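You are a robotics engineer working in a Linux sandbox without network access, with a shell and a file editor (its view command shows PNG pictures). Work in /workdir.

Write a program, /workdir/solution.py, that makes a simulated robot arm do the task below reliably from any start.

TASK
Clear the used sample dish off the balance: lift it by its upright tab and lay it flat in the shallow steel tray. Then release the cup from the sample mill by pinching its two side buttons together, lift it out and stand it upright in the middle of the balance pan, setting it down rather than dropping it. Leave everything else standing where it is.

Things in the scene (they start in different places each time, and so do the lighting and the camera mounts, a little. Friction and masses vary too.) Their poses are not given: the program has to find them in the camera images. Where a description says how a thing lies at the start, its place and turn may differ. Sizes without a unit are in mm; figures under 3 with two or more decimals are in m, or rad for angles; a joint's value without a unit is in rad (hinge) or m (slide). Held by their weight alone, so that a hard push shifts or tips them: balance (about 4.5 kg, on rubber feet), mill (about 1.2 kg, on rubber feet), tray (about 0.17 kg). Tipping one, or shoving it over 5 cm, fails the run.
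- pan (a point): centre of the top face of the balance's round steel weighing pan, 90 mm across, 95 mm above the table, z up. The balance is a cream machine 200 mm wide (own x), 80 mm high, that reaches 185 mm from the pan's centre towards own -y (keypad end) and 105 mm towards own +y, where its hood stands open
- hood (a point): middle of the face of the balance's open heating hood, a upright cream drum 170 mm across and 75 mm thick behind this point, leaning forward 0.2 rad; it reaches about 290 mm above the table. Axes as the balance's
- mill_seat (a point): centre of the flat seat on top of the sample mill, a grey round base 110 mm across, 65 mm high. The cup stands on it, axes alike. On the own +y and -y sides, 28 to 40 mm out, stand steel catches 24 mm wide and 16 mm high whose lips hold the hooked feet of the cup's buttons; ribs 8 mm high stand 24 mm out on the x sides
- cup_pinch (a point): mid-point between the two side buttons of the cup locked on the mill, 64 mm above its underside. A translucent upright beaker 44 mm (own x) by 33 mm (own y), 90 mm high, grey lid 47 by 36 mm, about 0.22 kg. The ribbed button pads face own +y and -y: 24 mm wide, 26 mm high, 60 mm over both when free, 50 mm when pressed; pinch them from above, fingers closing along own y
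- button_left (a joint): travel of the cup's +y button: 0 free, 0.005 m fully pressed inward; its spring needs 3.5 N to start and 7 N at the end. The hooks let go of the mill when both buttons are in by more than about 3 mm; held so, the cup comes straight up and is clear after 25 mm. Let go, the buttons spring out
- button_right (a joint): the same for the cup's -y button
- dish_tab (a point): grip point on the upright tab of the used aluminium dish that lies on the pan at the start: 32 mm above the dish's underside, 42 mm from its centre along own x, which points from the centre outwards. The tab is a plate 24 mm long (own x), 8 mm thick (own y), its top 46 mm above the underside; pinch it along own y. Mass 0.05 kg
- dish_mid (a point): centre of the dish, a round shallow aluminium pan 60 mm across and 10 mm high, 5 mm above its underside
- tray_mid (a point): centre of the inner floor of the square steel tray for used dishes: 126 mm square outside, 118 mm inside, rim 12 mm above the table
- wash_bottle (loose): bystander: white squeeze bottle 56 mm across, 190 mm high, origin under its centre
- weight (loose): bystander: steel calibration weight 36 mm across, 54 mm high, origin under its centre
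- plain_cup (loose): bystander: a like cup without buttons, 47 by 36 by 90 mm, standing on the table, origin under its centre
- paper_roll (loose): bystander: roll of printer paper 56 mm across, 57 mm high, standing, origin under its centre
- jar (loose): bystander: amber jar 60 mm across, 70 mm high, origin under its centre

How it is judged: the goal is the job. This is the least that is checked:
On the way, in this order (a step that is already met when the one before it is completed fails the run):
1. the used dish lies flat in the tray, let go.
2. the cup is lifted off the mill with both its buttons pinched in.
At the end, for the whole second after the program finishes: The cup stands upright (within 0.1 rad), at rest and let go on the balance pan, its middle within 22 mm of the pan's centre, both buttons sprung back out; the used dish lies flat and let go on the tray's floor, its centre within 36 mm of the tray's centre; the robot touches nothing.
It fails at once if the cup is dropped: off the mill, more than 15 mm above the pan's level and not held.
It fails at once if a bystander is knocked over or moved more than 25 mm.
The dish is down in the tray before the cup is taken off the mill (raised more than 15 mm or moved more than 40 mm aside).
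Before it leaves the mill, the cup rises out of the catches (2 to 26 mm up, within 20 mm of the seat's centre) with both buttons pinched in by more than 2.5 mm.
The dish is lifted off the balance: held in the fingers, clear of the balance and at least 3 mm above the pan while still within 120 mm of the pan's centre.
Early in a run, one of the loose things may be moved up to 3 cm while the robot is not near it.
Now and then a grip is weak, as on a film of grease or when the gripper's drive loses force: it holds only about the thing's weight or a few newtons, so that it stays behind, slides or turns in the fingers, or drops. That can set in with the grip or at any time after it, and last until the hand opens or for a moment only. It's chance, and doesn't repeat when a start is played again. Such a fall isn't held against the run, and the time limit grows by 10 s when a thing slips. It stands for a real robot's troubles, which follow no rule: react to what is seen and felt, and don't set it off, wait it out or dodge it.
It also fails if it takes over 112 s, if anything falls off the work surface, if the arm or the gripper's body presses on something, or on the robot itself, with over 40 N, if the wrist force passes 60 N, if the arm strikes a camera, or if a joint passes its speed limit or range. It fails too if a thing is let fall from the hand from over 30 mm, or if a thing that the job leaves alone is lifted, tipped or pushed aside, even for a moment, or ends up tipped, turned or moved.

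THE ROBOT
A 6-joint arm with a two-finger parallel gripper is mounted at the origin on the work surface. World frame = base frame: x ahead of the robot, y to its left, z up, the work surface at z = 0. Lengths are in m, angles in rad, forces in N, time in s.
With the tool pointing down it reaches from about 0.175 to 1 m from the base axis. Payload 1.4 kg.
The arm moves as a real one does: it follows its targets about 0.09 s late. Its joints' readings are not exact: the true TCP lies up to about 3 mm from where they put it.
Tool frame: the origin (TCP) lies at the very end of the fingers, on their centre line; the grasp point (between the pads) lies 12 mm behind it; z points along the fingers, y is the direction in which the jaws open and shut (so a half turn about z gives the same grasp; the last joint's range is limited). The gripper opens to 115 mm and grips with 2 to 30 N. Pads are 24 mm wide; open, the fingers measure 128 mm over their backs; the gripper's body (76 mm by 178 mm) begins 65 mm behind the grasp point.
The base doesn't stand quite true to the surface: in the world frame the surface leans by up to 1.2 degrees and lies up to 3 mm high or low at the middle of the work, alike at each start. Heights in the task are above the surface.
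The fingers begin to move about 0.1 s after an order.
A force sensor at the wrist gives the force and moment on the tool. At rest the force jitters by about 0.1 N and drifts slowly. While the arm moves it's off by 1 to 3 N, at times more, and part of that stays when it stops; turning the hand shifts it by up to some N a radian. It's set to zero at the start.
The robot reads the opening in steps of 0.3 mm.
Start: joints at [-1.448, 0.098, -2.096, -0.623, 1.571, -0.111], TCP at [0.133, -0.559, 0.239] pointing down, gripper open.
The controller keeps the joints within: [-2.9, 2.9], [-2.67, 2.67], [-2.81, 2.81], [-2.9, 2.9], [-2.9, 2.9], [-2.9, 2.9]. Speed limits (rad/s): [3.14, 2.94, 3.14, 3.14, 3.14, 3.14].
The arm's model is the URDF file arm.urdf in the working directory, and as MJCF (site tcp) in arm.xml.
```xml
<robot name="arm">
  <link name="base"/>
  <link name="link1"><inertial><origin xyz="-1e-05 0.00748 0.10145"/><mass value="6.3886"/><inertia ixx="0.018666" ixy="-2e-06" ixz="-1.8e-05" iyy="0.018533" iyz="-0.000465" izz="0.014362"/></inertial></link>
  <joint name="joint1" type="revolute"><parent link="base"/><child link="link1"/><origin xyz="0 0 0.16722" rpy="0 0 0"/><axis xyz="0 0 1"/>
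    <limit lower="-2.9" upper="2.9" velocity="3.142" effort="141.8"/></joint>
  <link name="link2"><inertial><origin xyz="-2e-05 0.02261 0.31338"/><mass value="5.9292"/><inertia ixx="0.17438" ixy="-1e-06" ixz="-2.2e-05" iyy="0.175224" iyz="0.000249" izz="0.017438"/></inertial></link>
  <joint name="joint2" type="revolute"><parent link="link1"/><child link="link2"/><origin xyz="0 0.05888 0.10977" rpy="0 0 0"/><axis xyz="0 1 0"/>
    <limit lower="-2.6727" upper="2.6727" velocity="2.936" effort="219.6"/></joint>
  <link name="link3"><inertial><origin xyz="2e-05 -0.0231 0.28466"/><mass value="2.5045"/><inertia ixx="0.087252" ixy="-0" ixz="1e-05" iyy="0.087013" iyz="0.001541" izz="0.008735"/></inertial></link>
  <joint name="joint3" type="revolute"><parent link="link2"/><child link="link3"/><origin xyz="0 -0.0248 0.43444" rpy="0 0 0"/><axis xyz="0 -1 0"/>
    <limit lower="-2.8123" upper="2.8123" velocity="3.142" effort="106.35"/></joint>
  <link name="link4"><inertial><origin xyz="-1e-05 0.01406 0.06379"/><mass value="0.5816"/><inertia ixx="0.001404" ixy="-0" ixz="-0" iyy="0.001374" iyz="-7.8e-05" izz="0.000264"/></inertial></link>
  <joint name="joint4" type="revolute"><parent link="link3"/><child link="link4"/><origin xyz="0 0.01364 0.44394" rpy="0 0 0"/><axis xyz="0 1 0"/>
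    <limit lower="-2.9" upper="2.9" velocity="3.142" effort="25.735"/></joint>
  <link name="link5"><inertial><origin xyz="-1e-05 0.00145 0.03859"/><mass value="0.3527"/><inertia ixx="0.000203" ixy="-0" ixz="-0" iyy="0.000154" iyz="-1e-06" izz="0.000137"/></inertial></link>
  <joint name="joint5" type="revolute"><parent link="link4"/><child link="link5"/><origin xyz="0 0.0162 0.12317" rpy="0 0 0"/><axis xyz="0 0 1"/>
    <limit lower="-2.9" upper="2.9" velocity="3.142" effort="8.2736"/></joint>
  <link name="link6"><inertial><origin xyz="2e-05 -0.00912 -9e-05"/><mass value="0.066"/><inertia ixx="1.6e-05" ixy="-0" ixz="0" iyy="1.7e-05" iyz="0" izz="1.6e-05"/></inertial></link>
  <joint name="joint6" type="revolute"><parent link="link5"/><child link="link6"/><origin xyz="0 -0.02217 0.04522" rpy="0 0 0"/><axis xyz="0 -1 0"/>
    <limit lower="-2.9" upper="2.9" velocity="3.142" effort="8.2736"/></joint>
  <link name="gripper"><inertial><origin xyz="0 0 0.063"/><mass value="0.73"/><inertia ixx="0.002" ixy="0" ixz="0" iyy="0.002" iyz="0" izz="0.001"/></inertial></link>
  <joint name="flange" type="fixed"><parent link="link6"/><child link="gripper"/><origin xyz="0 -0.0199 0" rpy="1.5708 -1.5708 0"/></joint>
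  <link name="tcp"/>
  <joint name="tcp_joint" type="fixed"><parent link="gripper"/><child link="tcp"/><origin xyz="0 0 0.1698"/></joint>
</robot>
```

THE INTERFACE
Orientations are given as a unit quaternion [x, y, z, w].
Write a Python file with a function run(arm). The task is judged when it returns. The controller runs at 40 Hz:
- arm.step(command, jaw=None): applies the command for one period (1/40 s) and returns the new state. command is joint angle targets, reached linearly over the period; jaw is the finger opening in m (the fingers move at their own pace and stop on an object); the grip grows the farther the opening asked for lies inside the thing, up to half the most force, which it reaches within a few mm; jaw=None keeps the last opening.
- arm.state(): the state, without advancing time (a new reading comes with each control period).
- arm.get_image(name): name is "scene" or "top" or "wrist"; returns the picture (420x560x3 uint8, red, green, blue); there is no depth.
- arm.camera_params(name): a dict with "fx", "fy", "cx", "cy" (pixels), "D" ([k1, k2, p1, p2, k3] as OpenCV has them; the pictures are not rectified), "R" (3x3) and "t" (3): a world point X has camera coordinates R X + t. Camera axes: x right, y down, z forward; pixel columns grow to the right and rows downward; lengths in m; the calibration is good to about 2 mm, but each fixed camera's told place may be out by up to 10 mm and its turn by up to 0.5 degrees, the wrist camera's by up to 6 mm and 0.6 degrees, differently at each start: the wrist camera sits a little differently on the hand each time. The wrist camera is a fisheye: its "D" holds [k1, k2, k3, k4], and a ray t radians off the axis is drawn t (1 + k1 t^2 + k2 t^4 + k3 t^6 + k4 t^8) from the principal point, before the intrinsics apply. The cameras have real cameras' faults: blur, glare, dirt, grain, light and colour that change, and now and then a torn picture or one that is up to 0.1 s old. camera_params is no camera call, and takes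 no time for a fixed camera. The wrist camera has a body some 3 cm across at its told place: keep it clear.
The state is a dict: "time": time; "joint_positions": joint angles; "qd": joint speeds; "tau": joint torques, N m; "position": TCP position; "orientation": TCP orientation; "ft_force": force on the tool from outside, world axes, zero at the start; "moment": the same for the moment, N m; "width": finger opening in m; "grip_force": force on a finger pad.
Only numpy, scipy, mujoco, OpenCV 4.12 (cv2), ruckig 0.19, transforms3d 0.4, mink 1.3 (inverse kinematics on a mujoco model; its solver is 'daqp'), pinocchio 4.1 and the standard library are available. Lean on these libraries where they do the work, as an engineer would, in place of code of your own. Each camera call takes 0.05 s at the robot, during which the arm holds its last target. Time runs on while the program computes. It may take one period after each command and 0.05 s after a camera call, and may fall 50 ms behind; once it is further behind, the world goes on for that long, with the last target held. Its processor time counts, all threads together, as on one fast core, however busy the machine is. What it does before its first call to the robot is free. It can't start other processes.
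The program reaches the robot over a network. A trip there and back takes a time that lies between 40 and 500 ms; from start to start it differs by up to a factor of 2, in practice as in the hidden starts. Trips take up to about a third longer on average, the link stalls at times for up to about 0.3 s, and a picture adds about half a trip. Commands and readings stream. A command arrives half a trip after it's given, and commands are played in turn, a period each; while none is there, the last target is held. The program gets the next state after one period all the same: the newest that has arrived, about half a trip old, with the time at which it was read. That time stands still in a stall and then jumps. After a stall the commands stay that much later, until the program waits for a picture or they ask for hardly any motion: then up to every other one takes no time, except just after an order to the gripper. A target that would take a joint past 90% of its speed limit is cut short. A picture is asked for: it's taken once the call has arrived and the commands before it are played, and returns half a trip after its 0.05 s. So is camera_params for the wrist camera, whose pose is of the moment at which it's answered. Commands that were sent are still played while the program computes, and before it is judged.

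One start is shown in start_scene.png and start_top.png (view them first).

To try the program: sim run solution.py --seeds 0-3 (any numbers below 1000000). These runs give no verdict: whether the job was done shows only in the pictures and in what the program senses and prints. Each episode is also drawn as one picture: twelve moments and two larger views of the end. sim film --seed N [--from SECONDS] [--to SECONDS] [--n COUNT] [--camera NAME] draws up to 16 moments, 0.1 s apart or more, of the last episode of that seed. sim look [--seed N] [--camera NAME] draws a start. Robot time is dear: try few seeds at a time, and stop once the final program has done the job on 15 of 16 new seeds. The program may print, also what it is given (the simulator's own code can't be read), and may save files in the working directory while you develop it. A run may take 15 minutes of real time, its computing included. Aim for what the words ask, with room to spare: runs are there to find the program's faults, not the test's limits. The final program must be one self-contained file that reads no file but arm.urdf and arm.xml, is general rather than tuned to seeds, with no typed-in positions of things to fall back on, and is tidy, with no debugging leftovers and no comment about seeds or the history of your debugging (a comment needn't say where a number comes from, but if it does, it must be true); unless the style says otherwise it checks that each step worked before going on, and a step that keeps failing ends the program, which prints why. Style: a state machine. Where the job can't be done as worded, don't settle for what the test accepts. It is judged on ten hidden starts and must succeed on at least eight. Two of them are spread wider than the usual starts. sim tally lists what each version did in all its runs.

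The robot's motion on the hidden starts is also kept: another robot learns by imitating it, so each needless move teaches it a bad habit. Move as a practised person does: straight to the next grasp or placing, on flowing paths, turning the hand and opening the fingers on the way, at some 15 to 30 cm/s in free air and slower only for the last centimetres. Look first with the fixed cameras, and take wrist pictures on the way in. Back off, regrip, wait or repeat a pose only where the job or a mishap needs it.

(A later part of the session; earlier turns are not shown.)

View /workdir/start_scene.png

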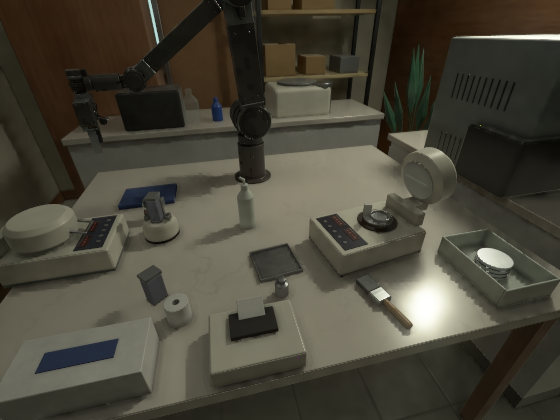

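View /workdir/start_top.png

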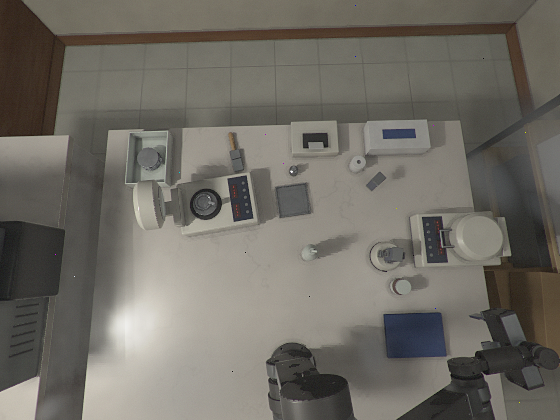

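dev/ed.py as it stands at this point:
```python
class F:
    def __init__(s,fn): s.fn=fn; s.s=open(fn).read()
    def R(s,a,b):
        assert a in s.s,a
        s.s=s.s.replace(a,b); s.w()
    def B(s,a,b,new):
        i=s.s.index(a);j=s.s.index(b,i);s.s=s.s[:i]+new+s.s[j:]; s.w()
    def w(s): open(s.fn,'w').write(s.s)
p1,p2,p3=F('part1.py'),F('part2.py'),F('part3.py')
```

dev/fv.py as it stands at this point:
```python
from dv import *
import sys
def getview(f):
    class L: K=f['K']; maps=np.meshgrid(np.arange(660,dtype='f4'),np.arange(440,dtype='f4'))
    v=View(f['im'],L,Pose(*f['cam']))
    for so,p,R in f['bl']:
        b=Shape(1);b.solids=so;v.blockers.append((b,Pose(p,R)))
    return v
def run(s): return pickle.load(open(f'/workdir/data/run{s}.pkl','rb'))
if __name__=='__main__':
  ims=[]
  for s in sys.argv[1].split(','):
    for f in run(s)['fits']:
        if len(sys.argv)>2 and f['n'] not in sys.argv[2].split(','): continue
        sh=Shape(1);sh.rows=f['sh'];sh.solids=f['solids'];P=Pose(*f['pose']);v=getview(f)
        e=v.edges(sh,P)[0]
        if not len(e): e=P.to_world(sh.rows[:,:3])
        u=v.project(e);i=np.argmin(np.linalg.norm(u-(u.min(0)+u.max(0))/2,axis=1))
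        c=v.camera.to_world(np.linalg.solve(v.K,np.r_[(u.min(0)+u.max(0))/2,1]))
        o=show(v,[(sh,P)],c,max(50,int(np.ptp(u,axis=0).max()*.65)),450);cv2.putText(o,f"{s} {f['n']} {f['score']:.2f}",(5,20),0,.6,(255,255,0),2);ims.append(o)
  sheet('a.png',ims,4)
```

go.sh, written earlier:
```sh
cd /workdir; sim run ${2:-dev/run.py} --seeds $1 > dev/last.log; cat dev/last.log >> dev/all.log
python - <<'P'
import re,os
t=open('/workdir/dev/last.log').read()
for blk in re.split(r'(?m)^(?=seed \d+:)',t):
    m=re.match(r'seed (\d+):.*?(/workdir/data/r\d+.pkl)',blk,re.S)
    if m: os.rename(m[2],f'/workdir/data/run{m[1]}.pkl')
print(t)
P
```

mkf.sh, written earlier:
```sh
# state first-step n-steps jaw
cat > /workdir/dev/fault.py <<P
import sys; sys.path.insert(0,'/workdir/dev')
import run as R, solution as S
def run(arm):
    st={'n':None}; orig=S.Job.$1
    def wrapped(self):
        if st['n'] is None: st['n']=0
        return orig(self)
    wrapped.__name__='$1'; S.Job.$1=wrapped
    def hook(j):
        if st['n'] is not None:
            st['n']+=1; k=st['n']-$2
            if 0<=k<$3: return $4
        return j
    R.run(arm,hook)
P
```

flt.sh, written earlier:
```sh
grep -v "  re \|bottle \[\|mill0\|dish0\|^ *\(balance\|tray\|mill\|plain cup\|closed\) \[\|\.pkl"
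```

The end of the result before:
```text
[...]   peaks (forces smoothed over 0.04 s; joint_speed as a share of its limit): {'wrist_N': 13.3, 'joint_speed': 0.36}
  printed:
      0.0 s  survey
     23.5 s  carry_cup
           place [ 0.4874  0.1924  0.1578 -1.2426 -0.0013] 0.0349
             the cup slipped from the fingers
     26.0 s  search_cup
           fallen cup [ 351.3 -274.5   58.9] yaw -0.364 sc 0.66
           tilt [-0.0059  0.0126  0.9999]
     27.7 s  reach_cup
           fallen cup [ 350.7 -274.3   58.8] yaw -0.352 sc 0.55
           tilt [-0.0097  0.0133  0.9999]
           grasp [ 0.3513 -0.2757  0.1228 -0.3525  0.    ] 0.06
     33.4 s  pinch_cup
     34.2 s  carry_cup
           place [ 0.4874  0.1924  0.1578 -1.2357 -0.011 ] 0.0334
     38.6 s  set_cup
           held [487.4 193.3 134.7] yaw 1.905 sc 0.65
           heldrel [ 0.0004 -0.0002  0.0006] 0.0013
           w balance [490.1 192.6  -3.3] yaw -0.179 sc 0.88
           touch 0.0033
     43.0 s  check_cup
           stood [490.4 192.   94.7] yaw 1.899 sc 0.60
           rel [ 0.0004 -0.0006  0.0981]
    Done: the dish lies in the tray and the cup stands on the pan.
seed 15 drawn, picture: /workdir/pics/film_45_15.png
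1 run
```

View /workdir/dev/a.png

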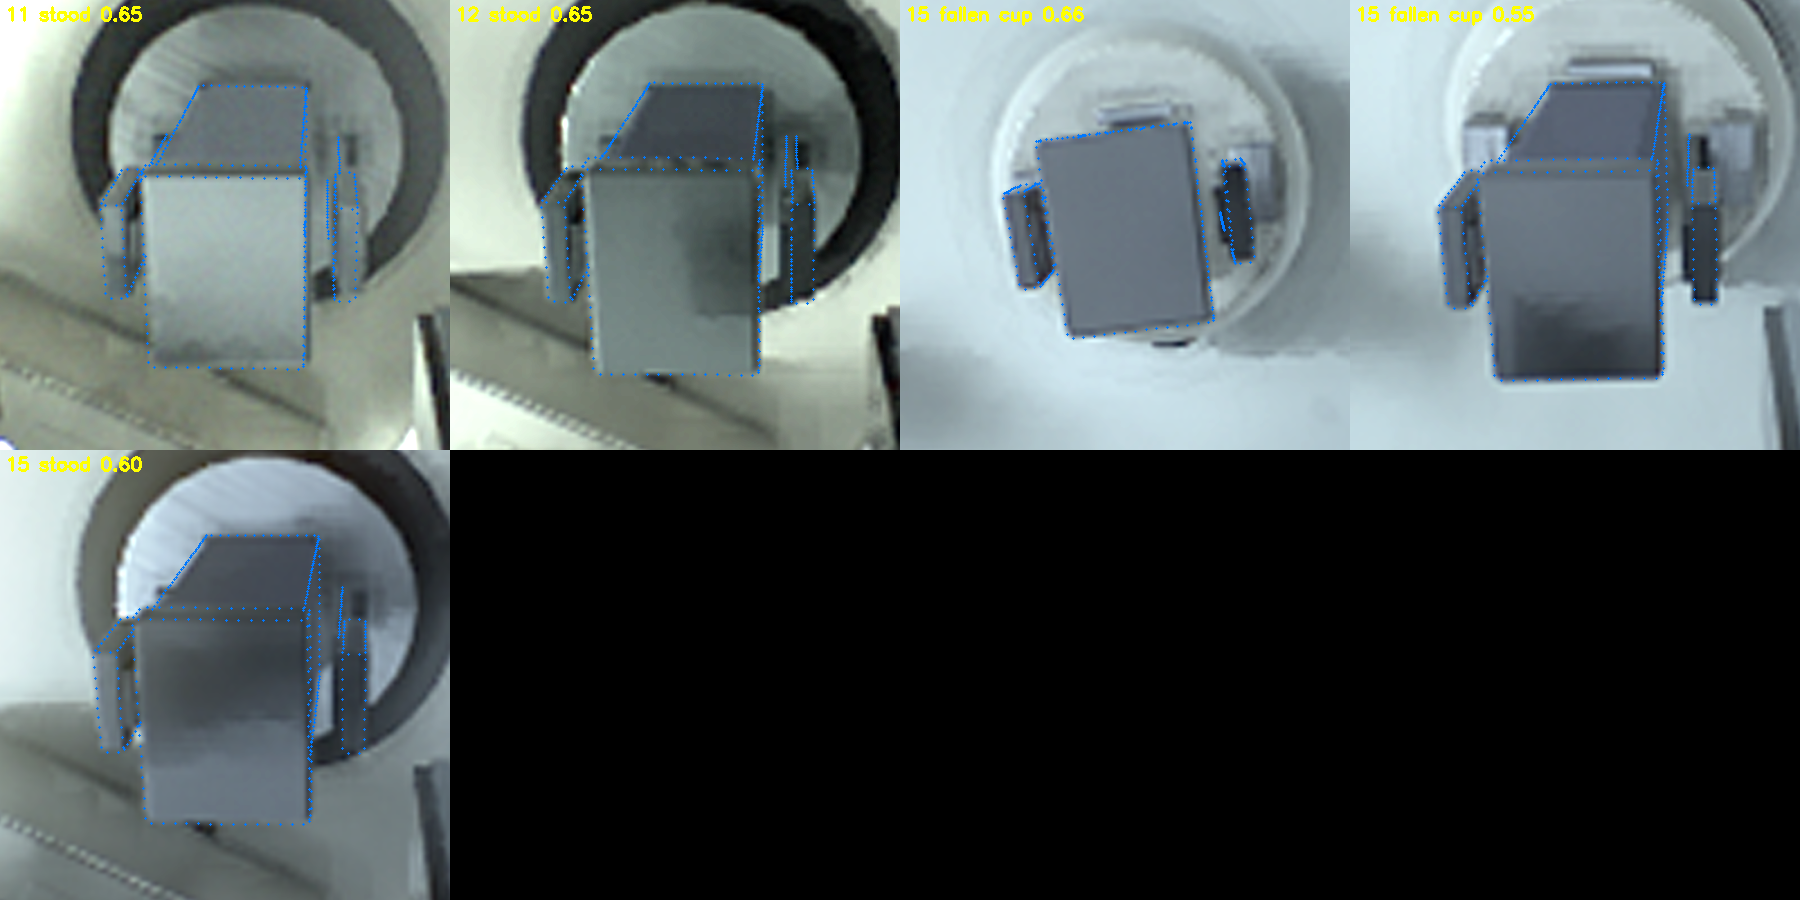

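```bash
cd /workdir/dev; python - <<'E'
from ed import *
p3.R('''        if robot.hand[2] < self.grasp[2] + 0.035:
            return self.mishap("a hook holds on to the mill", self.free_hook)
        return self.mishap("the cup was snagged on the way up", self.carry_cup)
''','''        if robot.hand[2] > self.grasp[2] + 0.035:
            return self.mishap("the cup was snagged on the way", self.carry_cup)
        if robot.width > self.hold_width + 0.002:
            return self.mishap("the grip has let the buttons out", self.loosen_cup)
        return self.mishap("a hook holds on to the mill", self.free_hook)
''')
p3.R('''            robot.jaw = CUP_OPENING
            robot.hold(1.5, lambda: robot.width > 0.066)
            return self.mishap("the buttons are not pressed in", self.pinch_cup)''','''            return self.mishap("the buttons are not pressed in", self.loosen_cup)''')
p3.R('''    def is_hooked''','''    def loosen_cup(self):
        """Lets go of the cup where it stands, to pinch it anew."""
        self.robot.release(CUP_OPENING, 0.064)
        self.robot.move([self.grasp], APPROACH)
        self.leave = [backed_off(self.grasp, 0.077)]
        return self.pinch_cup

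    def is_hooked''')
p3.R('''        robot.jaw = CUP_OPENING
        if not robot.hold(2.0, lambda: robot.width > 0.064):
            raise Failure("the fingers do not open")
''','''        robot.release(CUP_OPENING, 0.062)
''')
p3.R('''            robot.jaw = TAB_OPENING
            robot.hold(0.3)
''','''            robot.release(TAB_OPENING, 0.015)
''')
p2.R('''    def fixed_views''','''    def release(self, opening, free_at):
        self.jaw = opening
        if not self.hold(2.0, lambda: self.width > free_at):
            raise Failure("the fingers do not open")

    def fixed_views''')
p3.R('''        return None if self.stands_on_pan(self.things["cup"]) else self.reach_cup''','''        cup = self.things["cup"]
        if np.linalg.norm(self.things["mill"].to_own(cup.p) - SEAT_HEIGHT * UP) < 0.007 and cup.tilt < 0.08:
            self.fallen.discard("cup")
        return None if self.stands_on_pan(cup) else self.reach_cup''')
E
cat part1.py part2.py part3.py > ../solution.py
F(){ bash flt.sh | awk '/^seed/{p=1} /reach_dish/{p=0} /carry_cup/{p=1} p'; }
bash mkf.sh carry_cup 105 6 "0.07"; bash go.sh 11,12 dev/fault.py | F
bash mkf.sh carry_cup 4 42 "0.056"; bash go.sh 16 dev/fault.py | F;  python fv.py 11,12,16 "fallen cup,stood"
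```

View /workdir/dev/a.png

```text
seed 11: ran (42.34 s, 6.17 s of it while the program computed)
  peaks (forces smoothed over 0.04 s; joint_speed as a share of its limit): {'wrist_N': 8.94, 'joint_speed': 0.3}
  printed:
      0.0 s  survey
     29.2 s  carry_cup
           place [ 0.5318  0.1831  0.1582 -1.2697 -0.0026] 0.0367
             the cup slipped from the fingers
     33.0 s  search_cup
           fallen cup [ 419.8 -202.7   27.2] yaw -1.571 sc 0.66
           tilt [0.7287 0.6848 0.007 ]
     34.8 s  reach_cup
           fallen cup [ 419.3 -200.8   26.6] yaw -1.579 sc 0.63
           tilt [0.7289 0.6846 0.    ]
           grasp [ 0.4199 -0.1368  0.0306 -1.5795 -0.    ] -0.0236
    Stopped: there is no room for the hand around the cup.
seed 12: ran (44.18 s, 4.76 s of it while the program computed)
  peaks (forces smoothed over 0.04 s; joint_speed as a share of its limit): {'wrist_N': 9.47, 'joint_speed': 0.41}
  printed:
      0.0 s  survey
     23.9 s  carry_cup
           place [ 0.4539  0.3617  0.1593 -1.2334 -0.0014] 0.0383
             the cup slipped from the fingers
     27.5 s  search_cup
           fallen cup [456.2 219.2 111.4] yaw -1.496 sc 0.47
           tilt [0.0004 1.     0.002 ]
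     28.9 s  reach_cup
           fallen cup [437.7 218.5 111.4] yaw -2.208 sc 0.53
           tilt [-0.0024  1.      0.0042]
           grasp [ 0.3742  0.2264  0.1157 -0.1241 -0.45  ] 0.06
     35.5 s  pinch_cup
             the buttons are not pressed in
     36.7 s  loosen_cup
     37.3 s  pinch_cup
             the buttons are not pressed in
     38.5 s  loosen_cup
     39.1 s  pinch_cup
             the buttons are not pressed in
     40.3 s  loosen_cup
     40.9 s  pinch_cup
             the buttons are not pressed in
     42.1 s  loosen_cup
    Stopped: step 'pinch_cup' did not work in 5 tries.
seed 11 drawn, picture: /workdir/pics/film_47_11.png
seed 12 drawn, picture: /workdir/pics/film_47_12.png
2 run

seed 16: ran (45.86 s, 2.37 s of it while the program computed)
  peaks (forces smoothed over 0.04 s; joint_speed as a share of its limit): {'wrist_N': 10.71, 'joint_speed': 0.26}
  printed:
      0.0 s  survey
     29.9 s  carry_cup
           place [ 0.5138  0.1839  0.158   1.0563 -0.0006] 0.0186
             the grip has let the buttons out
     31.4 s  loosen_cup
     32.7 s  pinch_cup
     33.5 s  carry_cup
           place [0.5137 0.1837 0.1568 1.0563 0.0002] 0.0184
     37.4 s  set_cup
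           held [512.7 182.4 133.7] yaw -2.086 sc 0.42
           heldrel [ 0.0014 -0.0004  0.0001] 0.0176
           w balance [513.6 183.   -1.4] yaw -0.055 sc 0.90
           touch -0.0064
     43.6 s  check_cup
           stood [512.6 181.2  92.6] yaw -2.101 sc 0.64
           rel [-0.0009 -0.0018  0.094 ]
    Done: the dish lies in the tray and the cup stands on the pan.
seed 16 drawn, picture: /workdir/pics/film_48_16.png
1 run
```

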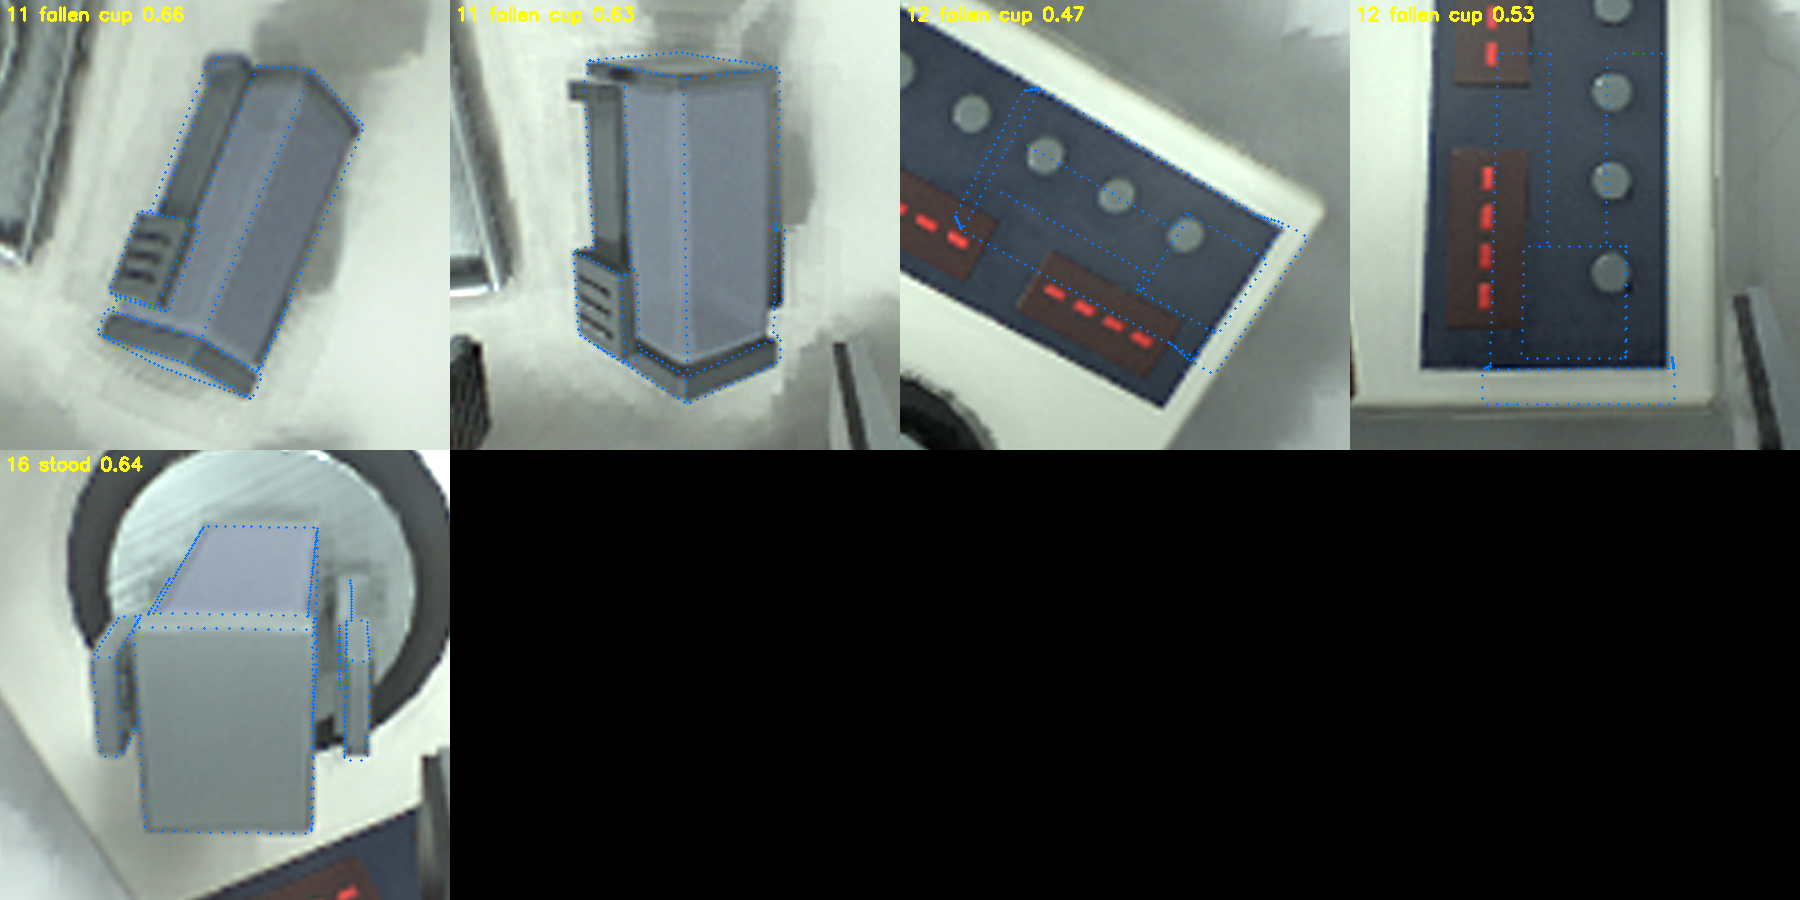

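```bash
cd /workdir/dev; wc part*.py; cat part1.py
```

```bash
cd /workdir/dev; cat part2.py
```

```bash
cd /workdir/dev; head -c 29000 part3.py
```

```bash
cd /workdir/dev; tail -c +29001 part3.py; cat ../go.sh ../flt.sh go.sh flt.sh run.py 2>/dev/null
```

```text
  554  3189 25108 part1.py
  302  1494 13528 part2.py
  516  2898 27717 part3.py
 1372  7581 66353 total
"""Moves the used dish from the balance to the tray, then the cup from the mill to the balance.

Things are found by fitting their edges to the pictures: roughly with the two fixed cameras, then
exactly with the wrist camera on the way in. A state machine (class Job) runs the steps.
"""
from collections import Counter
from dataclasses import dataclass
from functools import cache, cached_property, partial

import cv2
import mink
import mujoco
import numpy as np
import ruckig
from scipy.spatial.transform import Rotation

cv2.setNumThreads(1)
MM = 1e-3
UP = np.array([0.0, 0.0, 1.0])
PERIOD = 1 / 40

PAN_HEIGHT = 0.095
SEAT_HEIGHT = 0.065
TRAY_FLOOR = 0.002
GRASP_DEPTH = 0.012                         # grasp point behind the TCP
TAB_GRIP = np.array([0.039, 0.0, 0.035])    # where the dish is held, in its own frame
CUP_GRIP = np.array([0.0, 0.0, 0.064])      # where the cup is held, in its own frame
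TAB_THICKNESS = 0.008
TAB_OPENING, CUP_OPENING = 0.040, 0.076
TRAVEL, APPROACH, CREEP = 0.28, 0.10, 0.005  # speeds, m/s
WORK_CENTRE, WORK_HALF = np.array([0.5, 0.0, 0.0]), (0.32, 0.50)   # the area that is searched
DISAGREEMENT = 0.028                        # between the fixed cameras' told poses, on the table


class Failure(Exception):
    """The job cannot go on; the message says why."""


# ---------------------------------------------------------------- geometry

def wrap(angle, period=2 * np.pi):
    return (angle + period / 2) % period - period / 2


def unit(v):
    return v / (np.linalg.norm(v, axis=-1, keepdims=True) + 1e-12)


def heading(yaw):
    return np.array([np.cos(yaw), np.sin(yaw), 0.0])


@dataclass
class Pose:
    """A frame: its origin p and its axes R."""
    p: np.ndarray
    R: np.ndarray

    @staticmethod
    def upright(p, yaw=0.0):
        return Pose(np.array(p, float), Rotation.from_rotvec(yaw * UP).as_matrix())

    @property
    def yaw(self):
        return np.arctan2(-self.R[0, 1], self.R[1, 1])

    @property
    def tilt(self):
        return np.arccos(np.clip(self.R[2, 2], -1, 1))

    def to_world(self, points):
        return np.asarray(points) @ self.R.T + self.p

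    def to_own(self, points):
        return (np.asarray(points) - self.p) @ self.R

    def inverse(self):
        return Pose(-self.p @ self.R, self.R.T)

    def __matmul__(self, other):
        return Pose(self.to_world(other.p), self.R @ other.R)

    def moved(self, delta):
        """Shifted by delta[:3] and turned by delta[3:], both along its own axes."""
        return self @ Pose(np.asarray(delta[:3]), Rotation.from_rotvec(delta[3:]).as_matrix())


# ---------------------------------------------------------------- edge models

DARK, BRIGHT, EITHER = 1, -1, 0


class Shape:
    """A thing as convex solids with sampled edges. Built in mm, kept in m."""

    def __init__(self, spacing):
        self.spacing = spacing
        self.rows = np.zeros((0, 15))   # point, tangent, two face normals, shade, two weights
        self.solids = []

    def line(self, a, b, face1, face2, shade, outline, crease=0.0):
        """An edge, weighted by `outline` if just one of its faces is in view, `crease` if both."""
        a, b = np.array(a, float), np.array(b, float)
        if outline or crease:
            n = max(1, round(np.linalg.norm(b - a) / self.spacing))
            points = a + np.outer((np.arange(n) + 0.5) / n, b - a)
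            rest = np.r_[unit(b - a), face1, face2, shade, outline, crease]
            self.rows = np.vstack([self.rows, np.c_[points * MM, np.tile(rest, (n, 1))]])
        return self

    def prism(self, low, high, shade=EITHER, top=1.0, side=1.0, foot=1.0, crease=0.5, solid=True):
        """A convex solid between two counter-clockwise level polygons."""
        n = len(low)
        faces = unit(np.cross(np.roll(low, -1, 0) - low, high - low))
        for i in range(n):
            j = (i + 1) % n
            self.line(high[i], high[j], UP, faces[i], shade, top, top * crease)
            self.line(low[i], low[j], -UP, faces[i], shade, foot, foot * crease)
            self.line(low[i], high[i], faces[i - 1], faces[i], shade, side,
                      side * crease if n == 4 else 0.0)
        if solid:
            normals = np.vstack([faces, UP, -UP])
            self.solids.append((normals, (normals * np.vstack([low, high[0], low[0]])).sum(1) * MM))
        return self

    def box(self, x, y, z, **look):
        return self.prism(rectangle(x, y, z[0]), rectangle(x, y, z[1]), **look)

    def drum(self, radii, z, **look):
        n = int(np.clip(2 * np.pi * max(radii) / self.spacing, 16, 48))
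        return self.prism(circle(radii[0], z[0], n), circle(radii[1], z[1], n), **look)

    def mark(self, polygon, shade, weight=1.0):
        """The outline of a level patch, which is seen from above only."""
        for a, b in zip(polygon, np.roll(polygon, -1, 0)):
            self.line(a, b, UP, -UP + 1e-3 * unit(np.cross(b - a, UP)), shade, weight)
        return self

    def placed(self, pose):
        """The same shape, described in a frame in which it has the given pose."""
        other = Shape(self.spacing)
        turned = (self.rows[:, :12].reshape(-1, 3) @ pose.R.T).reshape(-1, 12)
        other.rows = np.c_[turned[:, :3] + pose.p, turned[:, 3:], self.rows[:, 12:]]
        other.solids = [(n @ pose.R.T, d + n @ pose.R.T @ pose.p) for n, d in self.solids]
        return other

    def hides(self, points, eye):
        """Which points lie behind a solid, seen from the eye (all in the shape's frame)."""
        hidden = np.zeros(len(points), bool)
        rays = unit(eye - points)
        for normals, offsets in self.solids:
            along = rays @ normals.T + 1e-12
            reach = (offsets - 0.3 * MM - points @ normals.T) / along
            enter = np.where(along < 0, reach, 0).max(1)
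            hidden |= np.maximum(enter, 0) < np.where(along > 0, reach, np.inf).min(1)
        return hidden

    def edges(self, eye):
        """Edge samples in view of the eye: points, tangents, outward directions, shades, weights."""
        r = self.rows
        sight = eye - r[:, :3]
        faces = ((sight * r[:, 6:9]).sum(1) > 0).astype(int) + ((sight * r[:, 9:12]).sum(1) > 0)
        weight = np.choose(faces, [0.0, r[:, 13], r[:, 14]])
        keep = np.flatnonzero(weight > 0)
        keep = keep[~self.hides(r[keep, :3], eye)]
        r = r[keep]
        return (r[:, :3], r[:, 3:6], unit(r[:, 6:9] + r[:, 9:12]),
                r[:, 12] * (faces[keep] == 1), weight[keep])


def span(size):
    return (-size / 2, size / 2) if np.isscalar(size) else sorted(size)


def rectangle(x, y, z):
    (x0, x1), (y0, y1) = span(x), span(y)
    return np.array([[x0, y0, z], [x1, y0, z], [x1, y1, z], [x0, y1, z]], float)


def circle(radius, z, n=40):
    a = np.arange(n) * 2 * np.pi / n
    radius = radius * 2 / (1 + np.cos(np.pi / n))
    return np.c_[radius * np.cos(a), radius * np.sin(a), np.full(n, z)]


@cache
def balance_shape(spacing):
    """The black ring, the pan and the keypad. Origin on the table under the pan's centre."""
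    s = Shape(spacing)
    s.drum((61, 61), (80, 83), shade=DARK, side=0, crease=0)
    s.drum((45, 45), (92, 95), shade=BRIGHT, top=0.5, side=0, foot=0, crease=1)
    return s.mark(rectangle(172, (-170, -94), 81), DARK)


def closed_balance_shape(spacing):
    """A second balance of the same make, whose hood is shut. Origin as for the first."""
    s = Shape(spacing).drum((82, 82), (81, 150), top=0.3, side=0, foot=0.3, crease=0, solid=False)
    return s.mark(rectangle(172, (-170, -94), 81), DARK)


@cache
def dish_shape(spacing, shade=BRIGHT):
    """Origin under the dish's centre; shade is its rim's against what it lies on."""
    s = Shape(spacing)
    s.mark(circle(30, 10, round(190 / spacing)), shade)
    s.mark(circle(24.5, 10, round(150 / spacing)), DARK, 0.5)
    return s.box((30, 54), 8, (8, 46), top=1.5, side=1.5, foot=0.5)


@cache
def tray_shape(spacing):
    """From afar a dark square; from close by the rim's inner edge is the sharpest."""
    s = Shape(spacing)
    if spacing > 8:
        return s.box(126, 126, (0, 12), shade=DARK, side=0, crease=0)
    s.box(126, 126, (0, 12), top=0.5, side=0, foot=0.5, crease=0, solid=False)
    return s.mark(rectangle(119, 119, 12), DARK)


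def add_cup(s, z, shade, buttons):
    s.box(44, 33, (z, z + 80.5), shade=shade, top=0, side=0.7, foot=0.3, crease=0.3)
    s.box(47, 36, (z + 80.5, z + 89), shade=shade, top=1.5, foot=1.5)
    for side in (-1, 1) if buttons else ():
        s.box(24, (side * 25, side * 30), (z + 51, z + 77), shade=shade, crease=0.3)
        if z == 0:      # off the mill, the buttons' levers show
            s.box(14, (side * 23.5, side * 26.5), (2, 51), shade=shade, top=0, side=0.4, foot=0, crease=0)
    return s


@cache
def cup_shape(spacing, shade=DARK, buttons=True):
    """Origin under the cup's centre; shade is the cup's against what lies behind it."""
    return add_cup(Shape(spacing), 0, shade, buttons)


@cache
def mill_shape(spacing):
    """The mill with the cup on it. Origin on the table under the seat's centre."""
    s = Shape(spacing)
    s.drum((57, 57), (2, 8), shade=DARK, top=0, side=0, solid=False)
    s.drum((54.5, 54.5), (8, 45), shade=BRIGHT, top=0, side=0)
    s.drum((54.5, 54.5), (8, 45), top=0.5, side=0.5, foot=0, crease=0, solid=False)
    for side in (-1, 1):
        s.box(24, (side * 28, side * 40), (65, 81), shade=DARK, top=0.5, side=0.5, foot=0.5, crease=0)
    return add_cup(s, 65, DARK, True)


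@cache
def bottle_shape(spacing):
    s = Shape(spacing)
    s.drum((28, 28), (0, 120), top=0.5, crease=0)
    s.drum((28, 11), (120, 146), top=0, side=1.5, foot=0)
    return s.drum((11, 11), (146, 165), top=1.5, side=1.5, foot=0, crease=0)


def pads_shape(width):
    """The dark finger pads at the given opening, in the tool frame."""
    s, y = Shape(2.5), width / MM / 2
    for side in (-1, 1):
        s.box(21, (side * (y - 0.2), side * (y + 3)), (-48, -2), shade=DARK, crease=0)
    return s


def hand_shape(width):
    """What the hand hides from its own camera, in the tool frame."""
    s, y, plain = Shape(100), width / MM / 2, dict(top=0, side=0, foot=0)
    for side in (-1, 1):
        s.box(26, (side * (y - 1), side * (y + 9)), (-80, 1), **plain)
    return s.box(46, 180, (-140, -74), **plain)


# ---------------------------------------------------------------- pictures

class Lens:
    """Resamples a camera's pictures to an ideal pinhole's."""

    def __init__(self, params):
        K = np.array([[params["fx"], 0, params["cx"]], [0, params["fy"], params["cy"]], [0, 0, 1]])
        D = np.asarray(params["D"], float)
        if len(D) == 4:
            self.K = np.array([[210.0, 0, 330], [0, 210.0, 260], [0, 0, 1]])
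            self.maps = cv2.fisheye.initUndistortRectifyMap(
                K, D, np.eye(3), self.K, (660, 440), cv2.CV_32FC1)
        else:
            self.K = K
            self.maps = cv2.initUndistortRectifyMap(K, D, None, K, (560, 420), cv2.CV_32FC1)
        self.pose = Pose(np.asarray(params["t"], float), np.asarray(params["R"], float)).inverse()


class View:
    """One picture, as contrast gradients, with the pose of the camera that took it."""
    DIRECTIONS = 16

    def __init__(self, image, lens, camera):
        self.K, self.camera = lens.K, camera
        self.blockers = []      # (shape, pose) of things that stand in the way
        self.image = cv2.remap(image, *lens.maps, cv2.INTER_CUBIC, borderMode=cv2.BORDER_REPLICATE)
        grey = cv2.cvtColor(self.image.astype(np.float32), cv2.COLOR_RGB2GRAY)
        grey, level = cv2.GaussianBlur(grey, (0, 0), 0.6), cv2.blur(grey, (11, 11)) + 15
        self.gradient = np.dstack([cv2.Scharr(grey, -1, 1, 0) / (32 * level),
                                   cv2.Scharr(grey, -1, 0, 1) / (32 * level)])
        self.faint = 0.012 + 2 * np.median(np.abs(self.gradient[::3, ::3]))
        self.maps = {}

    def project(self, points):
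        h = self.camera.to_own(points) @ self.K.T
        return h[..., :2] / np.maximum(h[..., 2:], 1e-3)

    @cached_property
    def blueness(self):
        colour = np.log(cv2.blur(self.image.astype(np.float32), (9, 9)) + 10)
        blue = colour[..., 2] - colour[..., 1]
        return np.clip((blue - np.median(blue[:300])) / 0.12, 0, 1)

    def blueness_at(self, points):
        """From 0 for the colour of the table to 1 for that of the cup's wall."""
        uv = np.clip(self.project(points), 0, np.array(self.image.shape[1::-1]) - 1).astype(int)
        return self.blueness[uv[..., 1], uv[..., 0]]

    def edges(self, shape, pose):
        """The shape's visible edge samples: world points, image normals, shades, weights."""
        points, tangents, outward, shade, weight = shape.edges(pose.to_own(self.camera.p))
        points = pose.to_world(points)
        uv = self.project(points)
        along = self.project(points + MM * tangents @ pose.R.T) - uv
        normal = unit(along[:, ::-1] * [1, -1])
        out = self.project(points + MM * outward @ pose.R.T) - uv
        normal *= np.where((normal * out).sum(1) < 0, -1, 1)[:, None]
        length = np.linalg.norm(along, axis=1)
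        weight = weight * np.minimum(1, 1.3 * length / (length.max(initial=0) + 1e-9))
        keep = np.all((uv > 3) & (uv < np.array(self.image.shape[1::-1]) - 4), axis=1)
        for other, place in self.blockers:
            keep &= ~other.hides(place.to_own(points), place.to_own(self.camera.p))
        return points[keep], normal[keep], shade[keep], weight[keep]

    def responses(self, slack):
        """Edge strength near each pixel: one map per signed direction, then per unsigned one."""
        if slack not in self.maps:
            n = self.DIRECTIONS
            size, angle = cv2.cartToPolar(*cv2.split(self.gradient))
            strength = (255 * size ** 2 / (size ** 2 + (1.5 * self.faint) ** 2)).astype(np.uint8)
            sector = (angle * (2 * n / (2 * np.pi))).astype(np.uint8)
            kernel = cv2.getStructuringElement(cv2.MORPH_ELLIPSE, (2 * slack + 1,) * 2)
            maps = []
            for k in range(n):
                off = wrap((np.arange(256) + 0.5) * np.pi / n - k * 2 * np.pi / n)
                match = (255 * np.exp(-(off / 0.42) ** 4)).astype(np.uint8)
                m = cv2.multiply(strength, cv2.LUT(sector, match), scale=1 / 255)
                maps.append(cv2.blur(cv2.dilate(m, kernel), (3, 3)))
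            maps += [np.maximum(maps[k], maps[k + n // 2]) for k in range(n // 2)]
            maps = np.stack(maps)
            clutter = np.stack([cv2.blur(m, (21, 21)) for m in maps])
            self.maps[slack] = maps.astype(np.int16) - clutter // 2
        return self.maps[slack]

    def score_shifts(self, shape, pose, shifts, slack):
        """How well the shape's edges are met at the pose shifted by each of the world vectors."""
        points, normal, shade, weight = self.edges(shape, pose)
        if len(points) < 8:
            return np.zeros(len(shifts))
        maps, n = self.responses(slack), self.DIRECTIONS
        k = np.round(np.arctan2(normal[:, 1], normal[:, 0]) * n / (2 * np.pi)).astype(np.int32)
        k = np.where(shade == EITHER, n + k % (n // 2), (k + (shade == BRIGHT) * (n // 2)) % n)
        a = (self.camera.to_own(points) @ self.K.T).astype(np.float32)
        b = (shifts @ self.camera.R @ self.K.T).astype(np.float32)
        depth = a[:, 2, None] + b[:, 2]
        _, rows, cols = maps.shape
        u = np.clip((a[:, 0, None] + b[:, 0]) / depth + 0.5, 0, cols - 1).astype(np.int32)
        v = np.clip((a[:, 1, None] + b[:, 1]) / depth + 0.5, 0, rows - 1).astype(np.int32)
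        found = maps.take((k.astype(np.int32)[:, None] * rows + v) * cols + u)
        return weight.astype(np.float32) @ found / (255 * weight.sum())

    def nearest_edges(self, uv, normal, shade, reach):
        """Signed distance along each normal to the best edge within reach, and its strength."""
        steps = np.arange(-reach - 0.5, reach + 0.6, 0.5)
        at = (uv[:, None] + steps[:, None] * normal[:, None]).astype(np.float32)
        g = cv2.remap(self.gradient, at, None, cv2.INTER_CUBIC)
        across = (g * normal[:, None]).sum(2)
        slope = np.where(shade[:, None] == EITHER, np.abs(across), across * shade[:, None])
        before, mid, after = slope[:, :-2], slope[:, 1:-1], slope[:, 2:]
        peak = (mid > before) & (mid >= after) & (mid > 0.8 * np.linalg.norm(g[:, 1:-1], axis=2))
        strength = peak * mid ** 2 / (mid ** 2 + self.faint ** 2)
        offset = steps[1:-1] + 0.25 * (before - after) / np.minimum(before - 2 * mid + after, -1e-9)
        merit = peak * np.sqrt(np.abs(mid)) * np.exp(-(steps[1:-1] / reach) ** 2 * 1.5)
        pick = np.arange(len(uv)), merit.argmax(1)
        return np.where(peak[pick], offset[pick], 0), strength[pick]


@dataclass
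class Fit:
    pose: Pose
    score: float


def refine(shape, pose, views, freedom, reaches=(3, 2, 1.5, 1.5)):
    """Robust Gauss-Newton fit of the shape's edges to the views.

    freedom: how far the pose may be out along and about its own axes (0 holds an axis).
    """
    freedom = np.asarray(freedom, float)
    axes = np.flatnonzero(freedom)
    total, score = np.zeros(len(axes)), 0.0
    for reach in reaches:
        rows = []
        for view in views:
            points, normal, shade, weight = view.edges(shape, pose)
            if not len(points):
                continue
            uv, own = view.project(points), pose.to_own(points)
            offset, strength = view.nearest_edges(uv, normal, shade, reach)
            motions = np.array([np.tile(e, (len(own), 1)) for e in np.eye(3)]
                               + [np.cross(e, own) for e in np.eye(3)])[axes]
            moved = view.project(points + 1e-5 * motions @ pose.R.T) - uv
            rows.append(np.c_[(moved * normal).sum(2).T * freedom[axes] / 1e-5,
                              offset, strength, weight])
        if not rows:
            return Fit(pose, 0.0)
        rows = np.vstack(rows)
        J, (offset, strength, weight) = rows[:, :-3], rows[:, -3:].T
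        step = np.zeros(len(axes))
        for scale in (reach, reach / 2, reach / 3, reach / 3):
            w = weight * strength / (1 + ((offset - J @ step) / scale) ** 2) ** 2
            step = np.linalg.solve(J.T * w @ J + np.eye(len(axes)), J.T @ (w * offset) - total)
        total += step
        delta = np.zeros(6)
        delta[axes] = step * freedom[axes]
        pose = pose.moved(delta)
        score = weight @ (strength * np.exp(-(offset - J @ step) ** 2 / 1.2)) / weight.sum()
    return Fit(pose, score)


def score_grid(shape, view, centre, half, step, yaws, slack, tile=0.25, wanted=None):
    """Scores of the upright shape over a level grid: (yaws, nx, ny), and the grid's points."""
    xs, ys = (np.arange(-h, h + step / 2, step) for h in np.broadcast_to(half, 2))
    grid = np.asarray(centre) + np.dstack([*np.meshgrid(xs, ys, indexing="ij"),
                                           np.zeros((len(xs), len(ys)))])
    scores = np.zeros((len(yaws), len(xs), len(ys)), np.float32)
    for i in np.array_split(np.arange(len(xs)), np.ceil(len(xs) * step / tile)):
        for j in np.array_split(np.arange(len(ys)), np.ceil(len(ys) * step / tile)):
            cell = slice(i[0], i[-1] + 1), slice(j[0], j[-1] + 1)
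            places = grid[cell].reshape(-1, 3)
            if wanted and not wanted(places).any():
                continue
            mid = places.mean(0)
            for k, yaw in enumerate(yaws):
                scores[k][cell] = view.score_shifts(
                    shape, Pose.upright(mid, yaw), places - mid, slack).reshape(len(i), len(j))
    return scores, grid


def peaks(scores, grid, yaws, count, apart, turn_apart=np.inf):
    """The best-scoring poses that differ from each other in place or in turn."""
    scores, found = scores.copy(), []
    for _ in range(count):
        k, i, j = np.unravel_index(scores.argmax(), scores.shape)
        found.append(Fit(Pose.upright(grid[i, j], yaws[k]), scores[k, i, j]))
        near = np.linalg.norm(grid - grid[i, j], axis=2) < apart
        alike = np.abs(wrap(np.asarray(yaws) - yaws[k])) < turn_apart
        scores[alike[:, None, None] & near] = -1
    return found


def yaws_around(middle, half, step):
    return middle + step * np.arange(-round(half / step), round(half / step) + 1)


def find_near(shape, view, centre, half, yaws, step=0.002, depth=0.004, count=4):
    """Finds an upright thing in one view, within `half` of `centre`."""
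    freedom = [0.005, 0.005, depth, 0, 0, 0.1 * (len(yaws) > 1)]
    guesses = peaks(*score_grid(shape, view, centre, half, step, yaws, 1), yaws, count, 0.006, 0.15)
    return max((refine(shape, g.pose, [view], freedom) for g in guesses), key=lambda f: f.score)


def find_on_table(shape, views, yaws, taken=(), centre=WORK_CENTRE, half=WORK_HALF,
                  disagreement=DISAGREEMENT, count=3, tile=0.34):
    """Finds an upright thing in both fixed cameras, away from the places already taken.

    Returns the candidates, best first, each as one fit per camera: the cameras do not quite agree.
    """
    step = 0.007
    first, grid = score_grid(shape, views[0], centre, half, step, yaws, 1, tile)
    second, _ = score_grid(shape, views[1], centre, half, step, yaws, 1, tile)
    slack = cv2.getStructuringElement(cv2.MORPH_ELLIPSE, (2 * round(disagreement / step) + 1,) * 2)
    joint = first + np.stack([cv2.dilate(m, slack) for m in second])
    for place, radius in taken:
        joint[:, np.linalg.norm((grid - place)[..., :2], axis=2) < radius] = -1
    freedom = [0.005, 0.005, 0, 0, 0, 0.15 * (len(yaws) > 1)]
    found = []
    for guess in peaks(joint, grid, yaws, count, 0.03):
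        fit = refine(shape, guess.pose, views[:1], freedom, (2, 1.5))
        yaw = [fit.pose.yaw]
        near, = peaks(*score_grid(shape, views[1], fit.pose.p, disagreement, 0.003, yaw, 1), yaw, 1, 0)
        found.append([fit, refine(shape, near.pose, views[1:], freedom, (2, 1.5))])
    return sorted(found, key=lambda fits: -merged(fits).score)


def find_fallen(shape_of, rests, view, centre, half, taken, blue):
    """Finds a thing that lies in one of its resting poses.

    shape_of(spacing) gives the shape; rests are (pose, supports), a support being a height and a
    test of whether places are on it; blue is the share of the score that goes by a bluish colour.
    """
    def tint(places):
        return 1 - blue + blue * view.blueness_at(places + 0.03 * UP)

    yaws, fits = np.arange(0, 2 * np.pi, 0.19), [Fit(Pose.upright(centre), 0.0)]
    for rest, supports in rests:
        rough, fine, guesses = shape_of(8).placed(rest), shape_of(2.5).placed(rest), []
        for height, carries in supports:
            scores, grid = score_grid(rough, view, np.r_[centre[:2], height], half, 0.004, yaws, 1,
                                      tile=0.17, wanted=carries)
            scores *= tint(grid) * carries(grid)
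            for place, radius in taken:
                scores[:, np.linalg.norm((grid - place)[..., :2], axis=2) < radius] = 0
            guesses += [g for g in peaks(scores, grid, yaws, 5, 0.008, 0.5) if g.score > 0]
        for guess in sorted(guesses, key=lambda g: -g.score)[:5]:
            fit = refine(fine, guess.pose, [view], [0.005, 0.005, 0.002, 0.02, 0.02, 0.1], (4, 3, 2, 1.5, 1.5))
            fits.append(Fit(fit.pose @ rest, fit.score * tint(fit.pose.p)))
    return max(fits, key=lambda f: f.score)


def find_in_hand(shape, view, pose, grip, turns, slides):
    """Where a held thing is now, if it may have slid down or turned about the grip point."""
    freedom = [0.002, 0.001, 0.002, 0, 0.05, 0]
    kept = refine(shape, pose, [view], freedom)
    guesses = []
    for turn in turns:
        turned = pose.moved([*grip, 0, turn, 0]).moved([*-grip, 0, 0, 0])
        scores = view.score_shifts(shape, turned, -np.outer(slides, UP), 1)
        guesses.append(Fit(Pose(turned.p - slides[scores.argmax()] * UP, turned.R), scores.max()))
    guesses.sort(key=lambda g: -g.score)
    slipped = max((refine(shape, g.pose, [view], freedom) for g in guesses[:4]), key=lambda f: f.score)
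    return slipped if slipped.score > kept.score + 0.1 else kept


def best_yaw(shape, views, places, yaws):
    """The turn of a thing whose place in each view is known to a few mm."""
    rough = sum(score_grid(shape, view, place, 0.004, 0.002, yaws, 0)[0].max(axis=(1, 2))
                for view, place in zip(views, places))
    summits = np.flatnonzero((rough >= np.roll(rough, 1)) & (rough >= np.roll(rough, -1)))

    def fine(yaw):
        return sum(refine(shape, Pose.upright(place, yaw), [view], [0.003, 0.003, 0, 0, 0, 0.04],
                          (1.5, 1.5)).score for view, place in zip(views, places))

    return max(yaws[summits[np.argsort(rough[summits])[-4:]]], key=fine)


def merged(fits):
    """One fit from those of the fixed cameras."""
    place = np.mean([f.pose.p for f in fits], axis=0)
    return Fit(Pose.upright(place, fits[0].pose.yaw), np.mean([f.score for f in fits]))
```

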